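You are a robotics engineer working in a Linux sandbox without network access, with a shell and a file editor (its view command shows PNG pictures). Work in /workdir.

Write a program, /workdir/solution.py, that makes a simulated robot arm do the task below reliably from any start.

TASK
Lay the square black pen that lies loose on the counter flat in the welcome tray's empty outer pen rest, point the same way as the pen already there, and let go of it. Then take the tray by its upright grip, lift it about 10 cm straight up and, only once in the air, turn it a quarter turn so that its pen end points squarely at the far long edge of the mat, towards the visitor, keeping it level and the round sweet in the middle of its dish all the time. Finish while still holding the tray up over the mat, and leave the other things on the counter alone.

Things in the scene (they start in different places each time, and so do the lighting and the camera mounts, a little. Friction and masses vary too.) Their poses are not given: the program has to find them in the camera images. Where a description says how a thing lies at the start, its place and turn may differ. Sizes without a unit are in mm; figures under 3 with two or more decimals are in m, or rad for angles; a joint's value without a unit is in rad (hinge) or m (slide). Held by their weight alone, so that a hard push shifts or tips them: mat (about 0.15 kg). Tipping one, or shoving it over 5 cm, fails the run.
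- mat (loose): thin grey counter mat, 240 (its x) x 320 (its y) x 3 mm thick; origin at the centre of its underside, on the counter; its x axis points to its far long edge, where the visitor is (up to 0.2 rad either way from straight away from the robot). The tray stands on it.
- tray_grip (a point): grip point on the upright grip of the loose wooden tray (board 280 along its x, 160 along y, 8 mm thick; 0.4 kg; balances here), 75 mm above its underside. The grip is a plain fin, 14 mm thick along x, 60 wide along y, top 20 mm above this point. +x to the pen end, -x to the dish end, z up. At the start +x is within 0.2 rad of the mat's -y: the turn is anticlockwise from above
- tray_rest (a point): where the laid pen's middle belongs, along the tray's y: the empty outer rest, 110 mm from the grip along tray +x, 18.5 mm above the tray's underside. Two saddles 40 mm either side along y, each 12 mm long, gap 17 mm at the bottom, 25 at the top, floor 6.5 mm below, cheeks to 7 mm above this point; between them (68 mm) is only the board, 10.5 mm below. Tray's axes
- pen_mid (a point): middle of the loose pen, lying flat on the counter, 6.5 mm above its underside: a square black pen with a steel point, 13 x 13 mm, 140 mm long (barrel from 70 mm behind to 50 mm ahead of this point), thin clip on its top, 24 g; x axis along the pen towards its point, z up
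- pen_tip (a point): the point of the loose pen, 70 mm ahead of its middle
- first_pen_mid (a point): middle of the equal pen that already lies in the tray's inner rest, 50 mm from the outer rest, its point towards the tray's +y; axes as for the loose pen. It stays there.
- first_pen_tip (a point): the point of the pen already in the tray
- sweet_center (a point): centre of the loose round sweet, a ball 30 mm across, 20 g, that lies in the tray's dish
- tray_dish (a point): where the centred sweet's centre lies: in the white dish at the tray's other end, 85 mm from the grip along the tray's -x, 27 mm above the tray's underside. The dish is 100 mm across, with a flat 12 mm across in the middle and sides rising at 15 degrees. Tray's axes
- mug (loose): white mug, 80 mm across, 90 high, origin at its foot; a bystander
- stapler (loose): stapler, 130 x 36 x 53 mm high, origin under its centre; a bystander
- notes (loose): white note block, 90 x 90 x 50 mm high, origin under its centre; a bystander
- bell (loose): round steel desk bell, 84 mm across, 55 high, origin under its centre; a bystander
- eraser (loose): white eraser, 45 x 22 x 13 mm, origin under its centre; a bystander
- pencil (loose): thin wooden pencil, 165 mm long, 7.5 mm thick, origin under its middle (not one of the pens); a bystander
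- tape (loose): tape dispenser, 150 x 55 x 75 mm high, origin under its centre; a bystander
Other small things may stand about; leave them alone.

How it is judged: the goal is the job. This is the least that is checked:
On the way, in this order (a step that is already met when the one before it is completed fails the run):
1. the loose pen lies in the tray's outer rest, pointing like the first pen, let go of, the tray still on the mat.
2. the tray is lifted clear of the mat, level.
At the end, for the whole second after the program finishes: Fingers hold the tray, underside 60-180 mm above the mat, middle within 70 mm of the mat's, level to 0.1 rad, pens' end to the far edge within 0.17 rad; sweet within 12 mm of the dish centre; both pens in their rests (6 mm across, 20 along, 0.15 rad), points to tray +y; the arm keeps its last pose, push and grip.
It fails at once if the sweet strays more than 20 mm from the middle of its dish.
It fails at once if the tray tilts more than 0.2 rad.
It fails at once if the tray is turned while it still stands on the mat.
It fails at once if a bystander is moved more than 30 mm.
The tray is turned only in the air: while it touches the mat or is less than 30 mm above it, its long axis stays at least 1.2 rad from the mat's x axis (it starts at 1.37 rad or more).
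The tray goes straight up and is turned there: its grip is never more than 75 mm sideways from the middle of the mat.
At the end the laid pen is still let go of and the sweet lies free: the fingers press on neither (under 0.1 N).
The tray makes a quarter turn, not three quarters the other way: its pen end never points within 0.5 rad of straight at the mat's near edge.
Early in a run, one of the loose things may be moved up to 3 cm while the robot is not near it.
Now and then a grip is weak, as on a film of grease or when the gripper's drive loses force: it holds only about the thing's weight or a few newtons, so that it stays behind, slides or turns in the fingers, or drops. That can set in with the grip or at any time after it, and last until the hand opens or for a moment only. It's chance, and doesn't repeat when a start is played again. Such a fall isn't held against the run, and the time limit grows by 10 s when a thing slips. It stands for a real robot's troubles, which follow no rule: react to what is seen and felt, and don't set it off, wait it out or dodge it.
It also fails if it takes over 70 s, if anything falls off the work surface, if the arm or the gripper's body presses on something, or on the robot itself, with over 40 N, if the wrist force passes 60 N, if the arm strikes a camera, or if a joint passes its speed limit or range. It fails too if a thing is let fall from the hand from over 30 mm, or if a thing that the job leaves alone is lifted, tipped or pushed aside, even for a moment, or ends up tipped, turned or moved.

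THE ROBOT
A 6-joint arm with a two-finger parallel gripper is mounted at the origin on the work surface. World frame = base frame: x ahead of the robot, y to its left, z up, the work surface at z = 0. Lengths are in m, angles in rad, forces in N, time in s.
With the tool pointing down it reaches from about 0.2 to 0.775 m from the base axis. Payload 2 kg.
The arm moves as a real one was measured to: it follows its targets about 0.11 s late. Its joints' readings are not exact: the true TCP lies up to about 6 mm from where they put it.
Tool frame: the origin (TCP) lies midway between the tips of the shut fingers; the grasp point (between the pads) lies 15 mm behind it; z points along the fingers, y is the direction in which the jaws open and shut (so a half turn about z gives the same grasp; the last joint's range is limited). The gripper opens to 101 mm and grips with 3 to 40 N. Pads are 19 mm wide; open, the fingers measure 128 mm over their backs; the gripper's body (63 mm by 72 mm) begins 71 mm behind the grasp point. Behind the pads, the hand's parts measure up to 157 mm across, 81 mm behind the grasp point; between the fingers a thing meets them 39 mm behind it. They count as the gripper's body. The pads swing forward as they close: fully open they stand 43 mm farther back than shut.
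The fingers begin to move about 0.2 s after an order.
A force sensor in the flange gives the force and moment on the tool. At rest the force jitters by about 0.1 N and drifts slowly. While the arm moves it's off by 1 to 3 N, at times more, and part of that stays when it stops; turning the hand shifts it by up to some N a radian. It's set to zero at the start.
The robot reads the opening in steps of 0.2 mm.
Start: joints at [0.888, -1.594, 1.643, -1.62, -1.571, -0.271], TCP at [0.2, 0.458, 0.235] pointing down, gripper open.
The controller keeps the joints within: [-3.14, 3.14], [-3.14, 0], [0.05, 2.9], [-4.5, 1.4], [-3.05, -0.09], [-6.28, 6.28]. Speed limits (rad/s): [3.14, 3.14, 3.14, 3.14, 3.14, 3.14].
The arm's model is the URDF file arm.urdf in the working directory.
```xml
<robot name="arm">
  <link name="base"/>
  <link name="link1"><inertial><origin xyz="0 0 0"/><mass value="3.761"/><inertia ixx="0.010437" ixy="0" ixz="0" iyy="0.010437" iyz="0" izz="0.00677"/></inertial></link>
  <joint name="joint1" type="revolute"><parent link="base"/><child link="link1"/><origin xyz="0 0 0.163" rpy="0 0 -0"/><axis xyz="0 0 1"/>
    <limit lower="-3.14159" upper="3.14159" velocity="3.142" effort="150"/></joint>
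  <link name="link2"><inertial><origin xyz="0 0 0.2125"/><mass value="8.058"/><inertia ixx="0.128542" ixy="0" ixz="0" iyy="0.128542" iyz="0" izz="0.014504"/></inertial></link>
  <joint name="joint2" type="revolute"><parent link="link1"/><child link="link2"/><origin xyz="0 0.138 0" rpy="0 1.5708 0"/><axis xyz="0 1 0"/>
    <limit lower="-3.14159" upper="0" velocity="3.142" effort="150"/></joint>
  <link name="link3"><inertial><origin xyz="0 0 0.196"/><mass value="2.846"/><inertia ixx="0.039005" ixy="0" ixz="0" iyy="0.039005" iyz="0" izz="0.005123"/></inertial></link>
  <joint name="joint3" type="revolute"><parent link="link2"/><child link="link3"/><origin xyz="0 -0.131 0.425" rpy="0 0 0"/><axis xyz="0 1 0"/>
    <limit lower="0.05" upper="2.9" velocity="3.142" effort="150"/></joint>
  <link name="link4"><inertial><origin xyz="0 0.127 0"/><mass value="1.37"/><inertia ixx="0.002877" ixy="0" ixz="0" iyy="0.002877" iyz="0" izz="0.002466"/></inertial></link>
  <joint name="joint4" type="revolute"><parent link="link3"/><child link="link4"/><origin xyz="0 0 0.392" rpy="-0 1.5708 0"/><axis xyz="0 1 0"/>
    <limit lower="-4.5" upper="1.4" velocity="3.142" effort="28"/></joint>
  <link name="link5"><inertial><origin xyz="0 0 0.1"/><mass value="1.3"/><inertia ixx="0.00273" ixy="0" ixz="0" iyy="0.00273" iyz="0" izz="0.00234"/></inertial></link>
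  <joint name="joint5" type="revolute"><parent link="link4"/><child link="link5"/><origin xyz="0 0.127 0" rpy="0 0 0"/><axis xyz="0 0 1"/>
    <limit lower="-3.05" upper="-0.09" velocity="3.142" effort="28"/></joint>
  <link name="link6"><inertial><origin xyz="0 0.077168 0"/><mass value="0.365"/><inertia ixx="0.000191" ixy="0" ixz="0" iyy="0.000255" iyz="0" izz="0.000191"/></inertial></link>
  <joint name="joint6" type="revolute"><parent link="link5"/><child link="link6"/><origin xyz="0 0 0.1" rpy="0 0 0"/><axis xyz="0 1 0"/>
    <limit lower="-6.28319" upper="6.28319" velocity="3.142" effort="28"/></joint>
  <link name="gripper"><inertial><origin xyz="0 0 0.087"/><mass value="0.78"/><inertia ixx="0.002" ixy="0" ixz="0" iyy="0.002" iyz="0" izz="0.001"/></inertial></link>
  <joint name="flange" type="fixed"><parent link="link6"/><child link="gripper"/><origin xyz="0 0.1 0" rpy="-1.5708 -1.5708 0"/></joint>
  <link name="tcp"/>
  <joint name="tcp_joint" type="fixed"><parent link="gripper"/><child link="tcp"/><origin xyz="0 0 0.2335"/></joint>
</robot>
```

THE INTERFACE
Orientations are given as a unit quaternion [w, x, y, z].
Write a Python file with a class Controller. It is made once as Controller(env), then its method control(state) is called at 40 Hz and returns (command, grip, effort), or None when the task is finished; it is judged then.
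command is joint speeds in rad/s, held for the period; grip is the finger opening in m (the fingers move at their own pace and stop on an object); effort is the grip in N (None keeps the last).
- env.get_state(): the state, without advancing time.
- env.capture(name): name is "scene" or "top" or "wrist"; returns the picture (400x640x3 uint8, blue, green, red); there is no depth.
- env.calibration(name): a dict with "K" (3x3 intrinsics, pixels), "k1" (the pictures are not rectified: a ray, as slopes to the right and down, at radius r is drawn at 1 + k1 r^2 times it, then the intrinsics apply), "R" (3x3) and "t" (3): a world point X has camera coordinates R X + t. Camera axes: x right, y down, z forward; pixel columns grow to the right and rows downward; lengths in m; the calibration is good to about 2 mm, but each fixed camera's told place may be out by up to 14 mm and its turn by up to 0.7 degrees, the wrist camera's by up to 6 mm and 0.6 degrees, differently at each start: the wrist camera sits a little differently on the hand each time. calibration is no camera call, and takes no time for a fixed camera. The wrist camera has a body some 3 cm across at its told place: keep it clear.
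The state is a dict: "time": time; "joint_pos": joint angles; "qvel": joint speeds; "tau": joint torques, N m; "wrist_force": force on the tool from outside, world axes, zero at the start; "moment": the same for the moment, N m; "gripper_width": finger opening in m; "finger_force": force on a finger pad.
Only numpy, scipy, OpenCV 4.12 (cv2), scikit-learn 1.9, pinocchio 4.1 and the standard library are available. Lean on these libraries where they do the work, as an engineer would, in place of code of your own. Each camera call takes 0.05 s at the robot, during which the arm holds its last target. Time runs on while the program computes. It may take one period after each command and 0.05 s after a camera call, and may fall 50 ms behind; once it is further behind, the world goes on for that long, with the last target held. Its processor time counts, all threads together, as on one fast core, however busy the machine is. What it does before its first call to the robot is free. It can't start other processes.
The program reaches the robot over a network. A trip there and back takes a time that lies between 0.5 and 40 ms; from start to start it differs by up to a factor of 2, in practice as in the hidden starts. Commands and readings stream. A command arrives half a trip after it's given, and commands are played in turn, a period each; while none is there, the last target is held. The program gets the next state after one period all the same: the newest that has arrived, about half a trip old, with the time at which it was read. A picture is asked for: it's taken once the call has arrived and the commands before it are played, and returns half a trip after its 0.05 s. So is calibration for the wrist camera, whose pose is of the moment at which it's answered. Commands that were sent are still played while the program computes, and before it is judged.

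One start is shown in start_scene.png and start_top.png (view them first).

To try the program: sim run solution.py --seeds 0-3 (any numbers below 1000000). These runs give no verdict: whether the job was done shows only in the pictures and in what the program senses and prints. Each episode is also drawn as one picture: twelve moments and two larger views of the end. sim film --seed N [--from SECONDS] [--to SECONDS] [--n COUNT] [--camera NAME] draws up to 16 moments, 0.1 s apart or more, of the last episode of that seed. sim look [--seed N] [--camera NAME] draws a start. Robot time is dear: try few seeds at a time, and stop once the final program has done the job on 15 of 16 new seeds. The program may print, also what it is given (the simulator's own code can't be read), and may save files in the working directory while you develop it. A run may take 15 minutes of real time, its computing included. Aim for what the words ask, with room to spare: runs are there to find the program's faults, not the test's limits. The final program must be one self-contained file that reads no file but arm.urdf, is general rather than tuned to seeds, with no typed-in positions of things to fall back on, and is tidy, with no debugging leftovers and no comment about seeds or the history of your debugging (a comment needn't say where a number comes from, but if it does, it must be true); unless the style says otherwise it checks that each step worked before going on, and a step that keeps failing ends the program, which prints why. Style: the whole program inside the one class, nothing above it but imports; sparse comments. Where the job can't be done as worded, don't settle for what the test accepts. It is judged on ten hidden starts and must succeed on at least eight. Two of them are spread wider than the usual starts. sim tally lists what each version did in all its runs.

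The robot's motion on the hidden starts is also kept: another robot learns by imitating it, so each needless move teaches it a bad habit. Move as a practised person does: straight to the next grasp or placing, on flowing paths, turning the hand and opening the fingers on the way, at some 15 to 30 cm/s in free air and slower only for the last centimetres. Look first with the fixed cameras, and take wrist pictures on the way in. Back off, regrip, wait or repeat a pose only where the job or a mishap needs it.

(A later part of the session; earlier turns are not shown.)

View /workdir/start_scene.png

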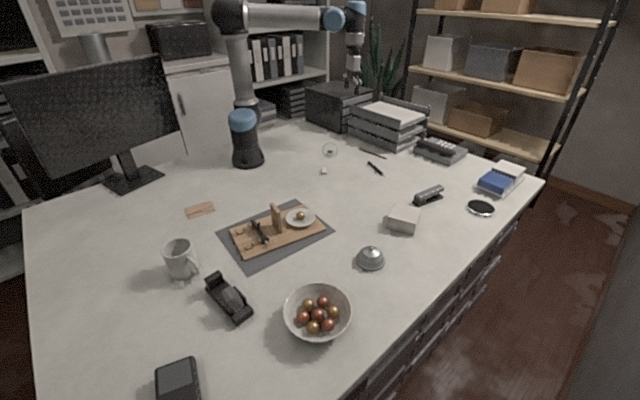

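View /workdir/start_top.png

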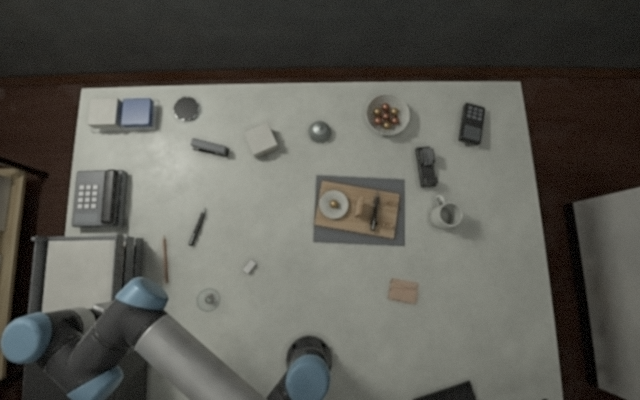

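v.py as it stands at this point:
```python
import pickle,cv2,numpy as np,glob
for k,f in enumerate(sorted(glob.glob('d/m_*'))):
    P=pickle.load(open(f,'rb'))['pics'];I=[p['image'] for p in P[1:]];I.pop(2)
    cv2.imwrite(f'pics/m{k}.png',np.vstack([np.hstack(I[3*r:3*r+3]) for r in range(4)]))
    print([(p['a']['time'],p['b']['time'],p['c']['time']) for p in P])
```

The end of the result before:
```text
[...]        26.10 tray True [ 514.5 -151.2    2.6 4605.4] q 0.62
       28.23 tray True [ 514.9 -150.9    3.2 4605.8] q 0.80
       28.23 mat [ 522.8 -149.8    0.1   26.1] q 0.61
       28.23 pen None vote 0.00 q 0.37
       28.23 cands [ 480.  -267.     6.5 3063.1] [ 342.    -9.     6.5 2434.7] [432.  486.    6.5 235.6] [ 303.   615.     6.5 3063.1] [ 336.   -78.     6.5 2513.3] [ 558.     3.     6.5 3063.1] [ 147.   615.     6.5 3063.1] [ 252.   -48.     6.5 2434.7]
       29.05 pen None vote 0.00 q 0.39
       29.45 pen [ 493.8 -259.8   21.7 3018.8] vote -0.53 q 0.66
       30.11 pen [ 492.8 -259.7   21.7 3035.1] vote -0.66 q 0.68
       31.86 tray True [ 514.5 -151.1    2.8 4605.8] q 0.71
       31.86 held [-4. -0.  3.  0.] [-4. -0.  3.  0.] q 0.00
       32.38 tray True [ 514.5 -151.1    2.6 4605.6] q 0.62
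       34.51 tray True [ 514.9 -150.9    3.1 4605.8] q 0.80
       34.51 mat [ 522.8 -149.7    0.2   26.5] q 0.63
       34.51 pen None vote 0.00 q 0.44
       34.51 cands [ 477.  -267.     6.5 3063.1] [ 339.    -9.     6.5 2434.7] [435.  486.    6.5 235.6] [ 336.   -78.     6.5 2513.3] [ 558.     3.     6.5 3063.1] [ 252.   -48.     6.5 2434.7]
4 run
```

```bash
cd /workdir; cat > v.py <<'E'
import pickle,cv2,numpy as np,sys
rows=[]
for n in sys.argv[1:]:
    P=[p for p in pickle.load(open(f'd/{n}.pkl','rb'))['pics'] if p['name']=='wrist']
    k=[i for i,p in enumerate(P) if 'held' in p][0]
    rows.append(np.hstack([P[i]['image'][:340,80:560] for i in (0,k,k+2,k+3)]))
cv2.imwrite('pics/f.png',np.vstack(rows))
E
python v.py e0_0 e1_0 e2_0 e3_0
cat > tr.py <<'E'
import pickle,sys,numpy as np
np.set_printoptions(precision=1,suppress=True,linewidth=150)
L=pickle.load(open(f'd/{sys.argv[1]}.pkl','rb'))['log']
for s,sp,h,g in L[::int(sys.argv[4])]:
    if float(sys.argv[2])<=s['time']<=float(sys.argv[3]): print('%.2f'%s['time'],'%.1f'%(sp[2]*1e3),h*1e3,s['wrist_force'],g,'%.1f %.1f'%(s['gripper_width']*1e3,s['finger_force']))
E
python tr.py e1_0 2.6 3.9 2; echo; python tr.py e1_0 5.9 12.7 2; echo; python tr.py e3_0 17 18.3 2
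```

View /workdir/pics/f.png

```text
2.63 5.9 [ 416.4  358.4   17.2 1289.9] [ 0.9  0.9 -0.1] 0.034 34.1 0.0
2.68 4.3 [ 416.3  358.3   12.  1289.3] [ 1.   0.2 -0.1] 0.034 34.1 0.0
2.73 3.6 [ 416.3  358.3    8.2 1289. ] [ 0.3  0.7 -0.4] 0.034 34.1 0.0
2.78 3.5 [ 416.3  358.3    5.8 1288.9] [0.8 1.2 0.3] 0.034 34.1 0.0
2.83 3.5 [ 416.3  358.3    4.4 1288.8] [ 0.8  1.1 -0.4] 0.0 34.1 0.0
2.88 3.5 [ 416.3  358.3    3.8 1288.8] [0.4 1.  0.1] 0.0 34.1 0.0
2.93 3.5 [ 416.4  358.4    3.6 1288.8] [0.4 0.8 0.3] 0.0 34.1 0.0
2.98 3.5 [ 416.4  358.4    3.5 1288.8] [0.4 1.  0.1] 0.0 34.1 0.0
3.03 3.5 [ 416.4  358.4    3.5 1288.8] [0.8 1.2 0.2] 0.0 34.1 0.0
3.08 3.5 [ 416.4  358.4    3.5 1288.8] [0.9 0.7 0. ] 0.0 28.9 0.0
3.13 3.5 [ 416.4  358.4    3.5 1288.8] [0.3 0.8 0.4] 0.0 22.6 0.0
3.18 3.5 [ 416.4  358.4    3.5 1288.8] [0.7 1.1 0.1] 0.0 16.3 0.0
3.23 3.5 [ 416.6  358.5    3.7 1288.8] [0.7 1.  0.8] 0.0 12.2 13.5
3.28 3.5 [ 416.6  358.5    3.7 1288.8] [0.6 1.  1.8] 0.0 12.2 13.7
3.33 3.7 [ 416.6  358.5    3.6 1288.8] [0.7 0.9 1.8] 0.0 12.2 13.7
3.38 5.3 [ 416.6  358.5    3.7 1288.8] [0.8 0.9 0.6] 0.0 12.2 13.6
3.43 9.3 [ 416.4  358.4    3.8 1288.8] [ 0.5  0.9 -0.5] 0.0 12.6 8.1
3.48 16.3 [ 416.3  358.3    5.  1288.8] [ 1.1  1.1 -1.2] 0.0 12.6 6.3
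3.53 26.3 [ 416.1  358.2    8.  1288.8] [-0.2  1.  -2. ] 0.0 12.6 6.2
3.58 38.7 [ 416.1  358.2   13.6 1288.7] [ 0.4  0.6 -2.9] 0.0 12.6 6.1
3.63 52.5 [ 416.1  358.2   21.9 1288.7] [ 1.2  0.6 -2.8] 0.0 12.6 6.1
3.68 66.5 [ 416.2  358.3   32.7 1288.8] [ 0.4  0.8 -2.7] 0.0 12.6 6.1
3.73 80.5 [ 416.4  358.2   45.4 1289.1] [ 1.2  1.3 -1.4] 0.0 12.6 6.1
3.78 94.4 [ 416.6  357.8   58.9 1292.1] [ 1.4  2.1 -0.4] 0.0 12.6 6.1
3.83 107.5 [ 416.7  356.3   72.7 1300.9] [ 0.6  1.8 -1.1] 0.0 12.6 6.1
3.88 118.6 [ 416.9  352.8   86.6 1318.6] [ 0.6  1.7 -0.6] 0.0 12.6 6.1

5.93 40.7 [  444.8   -67.3    64.7 -3003.4] [-1.4 12.4 -0.3] 0.0 12.6 6.1
5.98 33.6 [  444.6   -67.2    54.9 -3003.5] [-3.1 11.4 -0.7] 0.0 12.6 6.1
6.03 28.1 [  444.4   -67.1    45.9 -3003.6] [-1.5 11.5  0.4] 0.0 12.6 6.1
6.08 24.2 [  444.3   -67.     38.1 -3003.6] [-0.6 11.9 -0.2] 0.0 12.6 6.1
6.13 21.7 [  444.2   -66.9    31.8 -3003.7] [-1.1 12.9 -1. ] 0.0 12.6 6.1
6.18 20.4 [  444.1   -66.9    27.  -3003.7] [-1.6 12.4 -0.5] 0.0 12.6 6.1
6.23 19.8 [  444.1   -66.9    23.7 -3003.7] [-1.7 13.  -0.7] 0.0 12.6 6.1
6.28 19.3 [  444.2   -66.9    21.6 -3003.7] [-1.7 12.5 -0.8] 0.0 12.6 6.1
6.33 18.7 [  444.2   -67.     20.5 -3003.7] [-2.1 12.9 -0.6] 0.0 12.6 6.1
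6.38 18.1 [  444.2   -67.     19.7 -3003.7] [-2.  12.5 -0.3] 0.0 12.6 6.1
6.43 17.5 [  444.3   -67.     19.  -3003.7] [-1.4 13.   0.2] 0.0 12.6 6.1
6.48 16.9 [  444.3   -67.     18.4 -3003.7] [-1.4 12.4 -0.2] 0.0 12.6 6.1
6.53 16.3 [  444.3   -67.     17.8 -3003.7] [-1.6 12.8  0.7] 0.0 12.6 6.2
6.58 15.7 [  444.4   -67.     17.2 -3003.7] [-1.5 12.7  0.9] 0.0 12.6 6.1
6.63 15.1 [  444.4   -67.     16.6 -3003.7] [-1.2 12.8  0.8] 0.0 12.6 6.1
6.68 15.5 [  444.5   -67.1    16.2 -3003.7] [-6.5 14.  16.5] 0.034 12.4 15.4
6.73 16.2 [  444.8   -67.3    16.1 -3003.6] [-8.3 14.2 23.6] 0.034 12.4 16.3
6.78 16.2 [  444.7   -67.2    16.3 -3003.6] [-3.3 12.7  8.6] 0.034 12.4 14.4
6.83 16.2 [  444.7   -67.2    16.4 -3003.7] [-0.8 12.1  2.3] 0.034 12.4 13.6
6.88 16.2 [  444.6   -67.1    16.4 -3003.7] [-0.8 12.5  2.2] 0.034 12.4 13.6
6.93 16.2 [  444.4   -67.1    16.3 -3003.7] [-1.6 12.7  0. ] 0.034 17.4 0.0
6.98 16.4 [  444.4   -67.     16.2 -3003.7] [-1.3 12.5  0.1] 0.034 23.7 0.0
7.03 18.0 [  444.3   -67.     16.2 -3003.7] [-1.  12.6  0.2] 0.034 29.9 0.0
7.08 22.0 [  444.3   -67.     16.5 -3003.7] [-1.3 12.4  0.3] 0.034 33.9 0.0
7.13 29.0 [  444.2   -66.9    17.7 -3003.7] [-1.7 12.9 -0.2] 0.034 34.1 0.0
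7.18 39.0 [  444.    -66.9    20.8 -3003.7] [-2.3 12.5 -1.9] 0.034 34.1 0.0
7.23 51.4 [  444.    -66.9    26.3 -3003.7] [-1.5 11.8 -2.2] 0.034 34.1 0.0
7.28 65.2 [  444.    -66.9    34.7 -3003.7] [-1.4 11.1 -1.8] 0.034 34.1 0.0
7.33 79.1 [  444.1   -66.9    45.5 -3003.7] [-2.  12.  -0.6] 0.04 34.1 0.0
7.38 92.2 [  444.3   -67.     58.1 -3003.7] [-2.4 11.9 -0.4] 0.04 34.1 0.0
7.43 103.2 [  444.5   -66.9    71.5 -3003.7] [-1.2 12.2  0.3] 0.04 34.1 0.0
7.48 111.4 [  444.6   -66.     84.6 -3003.8] [-1.2 11.6  1.1] 0.04 34.1 0.0
7.53 116.4 [  444.5   -63.6    96.2 -3004. ] [-1.7 11.1  0.4] 0.04 36.0 0.0
7.58 118.8 [  444.2   -59.1   105.6 -3004.2] [-1.8 11.1  1.2] 0.04 39.7 0.0
7.63 119.4 [  443.7   -52.3   112.3 -3004.3] [-1.6 10.9  1.1] 0.04 39.9 0.0
7.68 119.4 [  442.9   -43.    116.3 -3004.4] [-1.4  9.7  1.5] 0.04 39.9 0.0
7.73 119.4 [  441.9   -31.7   118.2 -3004.3] [-1.9 10.9  1.8] 0.04 39.9 0.0
7.78 119.4 [  440.7   -19.    119.  -3004.2] [-1.9 10.6  1. ] 0.04 39.9 0.0
7.83 119.4 [  439.6    -6.    119.3 -3004. ] [-2.6 13.1  1.1] 0.04 39.9 0.0
7.88 119.4 [  438.5     6.7   119.4 -3003.7] [-1.4 13.  -0.4] 0.04 39.9 0.0
7.98 119.3 [  436.7    26.2   119.4 -3003. ] [-1.8 14.1  0.9] 0.04 39.9 0.0
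8.03 118.6 [  436.2    31.2   119.4 -3002.9] [-2.  12.7  0.1] 0.04 39.9 0.0
8.08 116.8 [  435.8    35.6   119.3 -3003.2] [-1.8 12.8  0.6] 0.04 39.9 0.0
8.13 113.7 [  435.6    39.1   118.7 -3003.3] [-1.2 13.1  0.5] 0.04 39.9 0.0
8.18 109.0 [  435.5    41.2   117.4 -3003.3] [-1.1 12.7  0.5] 0.04 39.9 0.0
8.23 102.9 [  435.5    42.2   114.8 -3003.5] [-1.6 13.2  0.2] 0.04 39.9 0.0
8.28 95.8 [  435.6    42.6   110.9 -3003.7] [-2.1 12.7  1.3] 0.04 39.9 0.0
8.33 88.1 [  435.6    42.7   105.7 -3003.9] [-1.7 12.2  0.9] 0.04 39.9 0.0
8.38 80.4 [  435.6    42.8    99.3 -3004.1] [-1.7 12.4  1.4] 0.04 39.9 0.0
8.43 73.2 [  435.6    42.8    92.  -3004.2] [-1.2 12.7  0.2] 0.04 39.9 0.0
8.48 67.1 [  435.6    42.8    84.6 -3004.2] [-1.  12.8 -0.5] 0.04 39.9 0.0
8.53 62.5 [  435.5    42.8    77.4 -3004.3] [-2.1 12.5 -0.2] 0.04 39.9 0.0
8.58 59.3 [  435.4    42.9    70.9 -3004.3] [-1.4 12.9 -0.7] 0.04 39.9 0.0
8.63 57.6 [  435.3    42.9    65.6 -3004.3] [-1.8 12.8 -0.2] 0.04 39.9 0.0
8.68 56.9 [  435.2    42.9    61.7 -3004.3] [-1.4 12.3 -0.9] 0.04 39.9 0.0
8.73 56.8 [  435.2    42.9    59.1 -3004.3] [-1.1 12.3 -0.8] 0.04 39.9 0.0
8.78 56.8 [  435.3    42.9    57.8 -3004.3] [-1.4 12.6 -0.4] 0.0 39.9 0.0
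8.83 56.8 [  435.3    42.9    57.1 -3004.3] [-1.6 12.5  0.3] 0.0 39.9 0.0
8.88 56.8 [  435.3    42.9    56.9 -3004.3] [-1.7 12.4  0.4] 0.0 39.9 0.0
8.93 56.8 [  435.4    42.9    56.8 -3004.3] [-1.7 12.4  0.2] 0.0 39.9 0.0
8.98 56.8 [  435.4    42.9    56.8 -3004.3] [-1.7 12.7  0.2] 0.0 38.0 0.0
9.03 56.8 [  435.4    42.9    56.8 -3004.3] [-1.3 12.2  0.2] 0.0 31.9 0.0
9.08 56.8 [  435.4    42.9    56.8 -3004.3] [-1.6 12.5  0.2] 0.0 25.4 0.0
9.13 56.8 [  435.4    42.9    56.8 -3004.3] [-1.6 12.6  0.1] 0.0 19.1 0.0
9.18 56.8 [  435.5    43.     56.9 -3004.2] [-9.1 15.4 19.3] 0.0 13.5 22.5
9.23 56.8 [  435.6    43.     57.  -3004.1] [-2.7 14.3  6. ] 0.0 13.2 33.2
9.28 56.8 [  435.6    43.     57.  -3004.1] [-2.5 14.2  5.4] 0.0 13.2 33.2
9.33 57.2 [  435.6    43.     57.  -3004.1] [-2.3 14.   5.1] 0.0 13.2 33.2
9.38 58.3 [  435.6    43.     57.1 -3004.1] [-0.6 13.6  0.5] 0.0 13.2 32.6
9.43 60.2 [  435.3    42.9    57.2 -3004.2] [-1.3 12.4 -4.2] 0.0 13.0 33.0
9.48 63.3 [  435.     42.9    57.8 -3004.3] [-1.6 12.6 -5. ] 0.0 13.0 33.0
9.53 67.6 [  434.9    43.     59.3 -3004.3] [-1.9 12.5 -5.2] 0.0 13.0 33.0
9.58 73.0 [  434.9    43.     61.8 -3004.3] [-1.7 13.  -4.8] 0.0 13.0 33.0
9.63 79.5 [  434.9    43.     65.4 -3004.3] [-1.8 12.3 -5.5] 0.0 13.0 33.0
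9.68 87.0 [  434.9    43.     70.2 -3004.3] [-1.  12.1 -5.4] 0.0 13.0 33.0
9.73 95.1 [  435.     43.     76.1 -3004.3] [-1.2 12.3 -5. ] 0.0 13.0 33.0
9.78 103.5 [  435.     42.9    82.9 -3004.3] [-1.5 11.7 -4.6] 0.0 13.0 33.0
9.83 112.0 [  435.1    42.9    90.6 -3004.3] [-1.1 12.1 -4.8] 0.0 13.0 33.0
9.88 120.4 [  435.1    42.9    98.7 -3004.3] [-1.4 12.1 -4.8] 0.0 13.0 33.1
9.93 128.4 [  435.2    42.9   107.  -3004.3] [-1.  12.6 -5.1] 0.0 13.0 33.1
9.98 135.7 [  435.3    42.9   115.4 -3004.3] [-1.3 12.9 -5.1] 0.0 13.0 33.1
10.03 142.0 [  435.3    42.9   123.5 -3004.3] [-1.  12.1 -4.5] 0.0 13.0 33.1
10.08 147.1 [  435.3    42.9   131.  -3004.3] [-0.3 12.2 -4.2] 0.0 13.0 33.1
10.13 151.1 [  435.4    42.9   137.7 -3004.3] [-0.9 12.1 -3.8] 0.0 13.0 33.1
10.18 153.9 [  435.4    42.9   143.5 -3004.3] [-1.2 12.9 -3.1] 0.0 13.0 33.1
10.23 155.6 [  435.4    42.9   148.  -3004.3] [-1.4 12.1 -3.3] 0.0 13.0 33.1
10.28 156.5 [  435.3    42.9   151.5 -3004.3] [-0.8 11.8 -4. ] 0.0 13.0 33.1
10.38 156.8 [  435.3    42.9   155.2 -3004.3] [-1.1 12.2 -4.1] 0.0 13.0 33.1
10.43 156.8 [  435.2    42.9   155.9 -3004.2] [-1.3 12.4 -4. ] 0.0 13.0 33.1
10.48 156.8 [  435.2    42.9   156.2 -3004. ] [-1.2 12.4 -4.3] 0.0 13.0 33.1
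10.53 156.8 [  435.2    42.9   156.4 -3003.3] [-1.1 12.4 -4.9] 0.0 13.0 33.1
10.58 156.8 [  435.2    42.9   156.4 -3001.4] [-1.2 12.5 -4.6] 0.0 13.0 33.1
10.63 156.8 [  435.1    42.9   156.4 -2997.6] [-1.2 12.5 -5. ] 0.0 13.0 33.1
10.68 156.8 [  435.1    42.9   156.4 -2991.4] [-1.7 12.1 -4.7] 0.0 13.0 33.1
10.73 156.8 [  435.1    42.9   156.4 -2982.2] [-1.5 12.3 -4.8] 0.0 13.0 33.1
10.78 156.8 [  435.1    42.9   156.4 -2969.3] [-1.4 13.2 -5. ] 0.0 13.0 33.1
10.83 156.8 [  435.1    42.9   156.4 -2952.4] [-1.9 12.9 -4.8] 0.0 13.0 33.1
10.88 156.8 [  435.1    42.9   156.4 -2931. ] [-1.5 12.4 -4.8] 0.0 13.0 33.1
10.93 156.8 [  435.1    42.9   156.4 -2904.8] [-2.1 12.6 -4.6] 0.0 13.0 33.1
10.98 156.8 [  435.1    42.9   156.4 -2873.6] [-2.2 12.5 -4.4] 0.0 13.0 33.1
11.03 156.8 [  435.1    42.9   156.4 -2837.3] [-2.8 12.6 -4.3] 0.0 13.0 33.1
11.08 156.8 [  435.1    42.9   156.4 -2795.9] [-3.8 12.7 -3.7] 0.0 13.0 33.1
11.13 156.8 [  435.1    42.9   156.4 -2749.5] [-3.3 13.  -4.9] 0.0 13.0 33.1
11.18 156.8 [  435.1    42.9   156.4 -2698.3] [-3.7 13.  -4.4] 0.0 13.0 33.1
11.23 156.8 [  435.1    42.9   156.4 -2642.5] [-4.2 13.1 -4.5] 0.0 13.0 33.1
11.28 156.8 [  435.1    42.9   156.4 -2582.7] [-4.2 13.1 -4.6] 0.0 13.0 33.1
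11.33 156.8 [  435.1    42.9   156.4 -2519.2] [-4.9 13.9 -4.5] 0.0 13.0 33.1
11.38 156.8 [  435.1    42.9   156.4 -2452.6] [-5.  12.8 -4.2] 0.0 13.0 33.1
11.43 156.8 [  435.1    42.9   156.4 -2383.5] [-6.5 12.1 -5.5] 0.0 13.0 33.1
11.48 156.8 [  435.1    42.9   156.4 -2312.7] [-6.2 12.5 -5.1] 0.0 13.0 33.1
11.53 156.8 [  435.1    42.9   156.4 -2240.7] [-6.7 11.4 -4.8] 0.0 13.0 33.1
11.58 156.8 [  435.1    42.9   156.4 -2168.3] [-7.4 12.4 -4.7] 0.0 13.0 33.1
11.63 156.8 [  435.1    42.9   156.4 -2096.2] [-8.4 11.6 -4.7] 0.0 13.0 33.1
11.68 156.8 [  435.1    42.9   156.4 -2025.2] [-8.7 10.8 -5.2] 0.0 13.0 33.1
11.73 156.8 [  435.1    42.9   156.4 -1956. ] [-8.2 10.9 -4.9] 0.0 13.0 33.1
11.78 156.8 [  435.1    42.9   156.4 -1889.2] [-8.3 11.1 -5.1] 0.0 13.0 33.1
11.83 156.8 [  435.1    42.9   156.4 -1825.4] [-9.1 10.4 -3.7] 0.0 13.0 33.1
11.88 156.8 [  435.1    42.9   156.4 -1765.3] [-9.8 10.9 -4.2] 0.0 13.0 33.1
11.93 156.8 [  435.1    42.9   156.4 -1709.2] [-9.2  9.7 -4.1] 0.0 13.0 33.1
11.98 156.8 [  435.1    42.9   156.4 -1657.6] [-9.4  8.9 -4.9] 0.0 13.0 33.1
12.03 156.8 [  435.1    42.9   156.4 -1610.8] [-9.3  9.2 -4.5] 0.0 13.0 33.1
12.08 156.8 [  435.1    42.9   156.4 -1569. ] [-9.7  9.2 -5.5] 0.0 13.0 33.1
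12.13 156.8 [  435.1    42.9   156.4 -1532.2] [-10.4   9.1  -5.1] 0.0 13.0 33.1
12.18 156.8 [  435.1    42.9   156.4 -1500.6] [-10.5   9.   -4.6] 0.0 13.0 33.1
12.23 156.8 [  435.1    42.9   156.4 -1474. ] [-11.    9.3  -4.5] 0.0 13.0 33.1
12.28 156.8 [  435.1    42.9   156.4 -1452.3] [-10.6   8.6  -4.7] 0.0 13.0 33.1
12.33 156.8 [  435.1    42.9   156.4 -1435. ] [-10.3   7.9  -4.6] 0.0 13.0 33.1
12.38 156.8 [  435.1    42.9   156.4 -1421.8] [-10.6   8.1  -5. ] 0.0 13.0 33.1
12.43 156.8 [  435.1    42.9   156.4 -1412.3] [-10.9   7.8  -4.4] 0.0 13.0 33.1
12.48 156.8 [  435.1    42.9   156.4 -1405.9] [-11.1   8.3  -4.3] 0.0 13.0 33.1
12.53 156.8 [  435.1    42.9   156.4 -1401.9] [-10.9   8.2  -4.4] 0.0 13.0 33.1
12.58 156.8 [  435.1    42.9   156.4 -1399.8] [-10.7   8.5  -4.6] 0.0 13.0 33.1
12.63 156.8 [  435.1    42.9   156.4 -1398.8] [-10.9   8.4  -4. ] 0.0 13.0 33.1

17.04 18.6 [ 496.9 -260.2   20.1  -96.7] [ 0.4 -2.3 -0.2] 0.034 34.1 0.0
17.09 18.6 [ 496.9 -260.2   19.1  -96.7] [ 0.7 -2.1 -0.1] 0.0 34.1 0.0
17.14 18.6 [ 496.9 -260.2   18.7  -96.7] [ 0.6 -2.1 -0.5] 0.0 34.1 0.0
17.19 18.6 [ 497.  -260.2   18.6  -96.7] [ 0.8 -2.3  0.2] 0.0 34.1 0.0
17.24 18.6 [ 497.  -260.3   18.6  -96.6] [ 0.7 -2.5  0. ] 0.0 34.1 0.0
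17.29 18.6 [ 497.  -260.3   18.6  -96.7] [ 0.8 -2.4 -0.2] 0.0 31.9 0.0
17.34 18.6 [ 497.  -260.3   18.6  -96.6] [ 0.8 -2.3 -0. ] 0.0 25.8 0.0
17.39 18.6 [ 497.  -260.3   18.6  -96.7] [ 0.6 -2.3 -0.1] 0.0 19.5 0.0
17.44 18.6 [ 497.  -260.3   18.6  -96.7] [ 0.8 -1.3  0.2] 0.0 13.0 0.3
17.49 18.6 [ 497.1 -260.3   18.7  -96.7] [ 0.7 -2.2  1.3] 0.0 12.4 13.2
17.54 18.6 [ 497.1 -260.3   18.7  -96.6] [ 0.7 -2.4  1.5] 0.0 12.4 13.2
17.59 19.4 [ 497.1 -260.3   18.7  -96.6] [ 0.9 -2.4  1.2] 0.0 12.4 13.2
17.64 22.0 [ 497.  -260.3   18.8  -96.6] [ 0.8 -2.3 -0.5] 0.0 12.4 13.0
17.69 27.5 [ 496.9 -260.2   19.3  -96.7] [ 0.8 -2.6 -0.7] 0.0 12.8 2.5
17.74 36.0 [ 496.8 -260.1   21.3  -96.7] [ 0.7 -2.3 -1.3] 0.0 13.0 1.0
17.79 47.4 [ 496.7 -260.1   25.5  -96.7] [ 0.7 -1.9 -1.6] 0.0 13.0 0.7
17.84 60.6 [ 496.7 -260.    32.5  -96.7] [-0.6 -1.4 -1.9] 0.0 12.6 0.0
17.89 74.5 [ 496.7 -260.1   42.1  -96.7] [-0.4 -2.4 -1.7] 0.034 5.4 0.0
17.94 87.3 [ 496.9 -260.2   54.   -96.7] [ 0.1 -2.4 -1.3] 0.034 0.2 0.0
17.99 97.2 [ 497.1 -260.3   67.   -96.7] [ 1.3 -2.4 -0.8] 0.034 0.0 0.0
18.04 103.9 [ 497.2 -260.5   79.7  -96.8] [ 0.1 -3.4  0.6] 0.034 -0.0 0.0
18.09 108.2 [ 497.4 -260.6   90.7  -96.8] [-0.5 -2.1  1.3] 0.034 -0.0 0.0
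18.14 112.0 [ 497.4 -260.6   99.   -96.8] [ 0.9 -4.   0.5] 0.034 5.0 0.0
18.19 116.4 [ 497.3 -260.5  105.   -96.8] [ 1.5 -3.8 -0.1] 0.034 11.3 0.0
18.24 121.0 [ 497.2 -260.4  109.6  -96.9] [ 1.3 -2.5 -0.5] 0.034 17.8 0.0
18.29 125.4 [ 497.1 -260.3  114.   -96.9] [ 1.  -1.7 -0.3] 0.034 24.1 0.0
```

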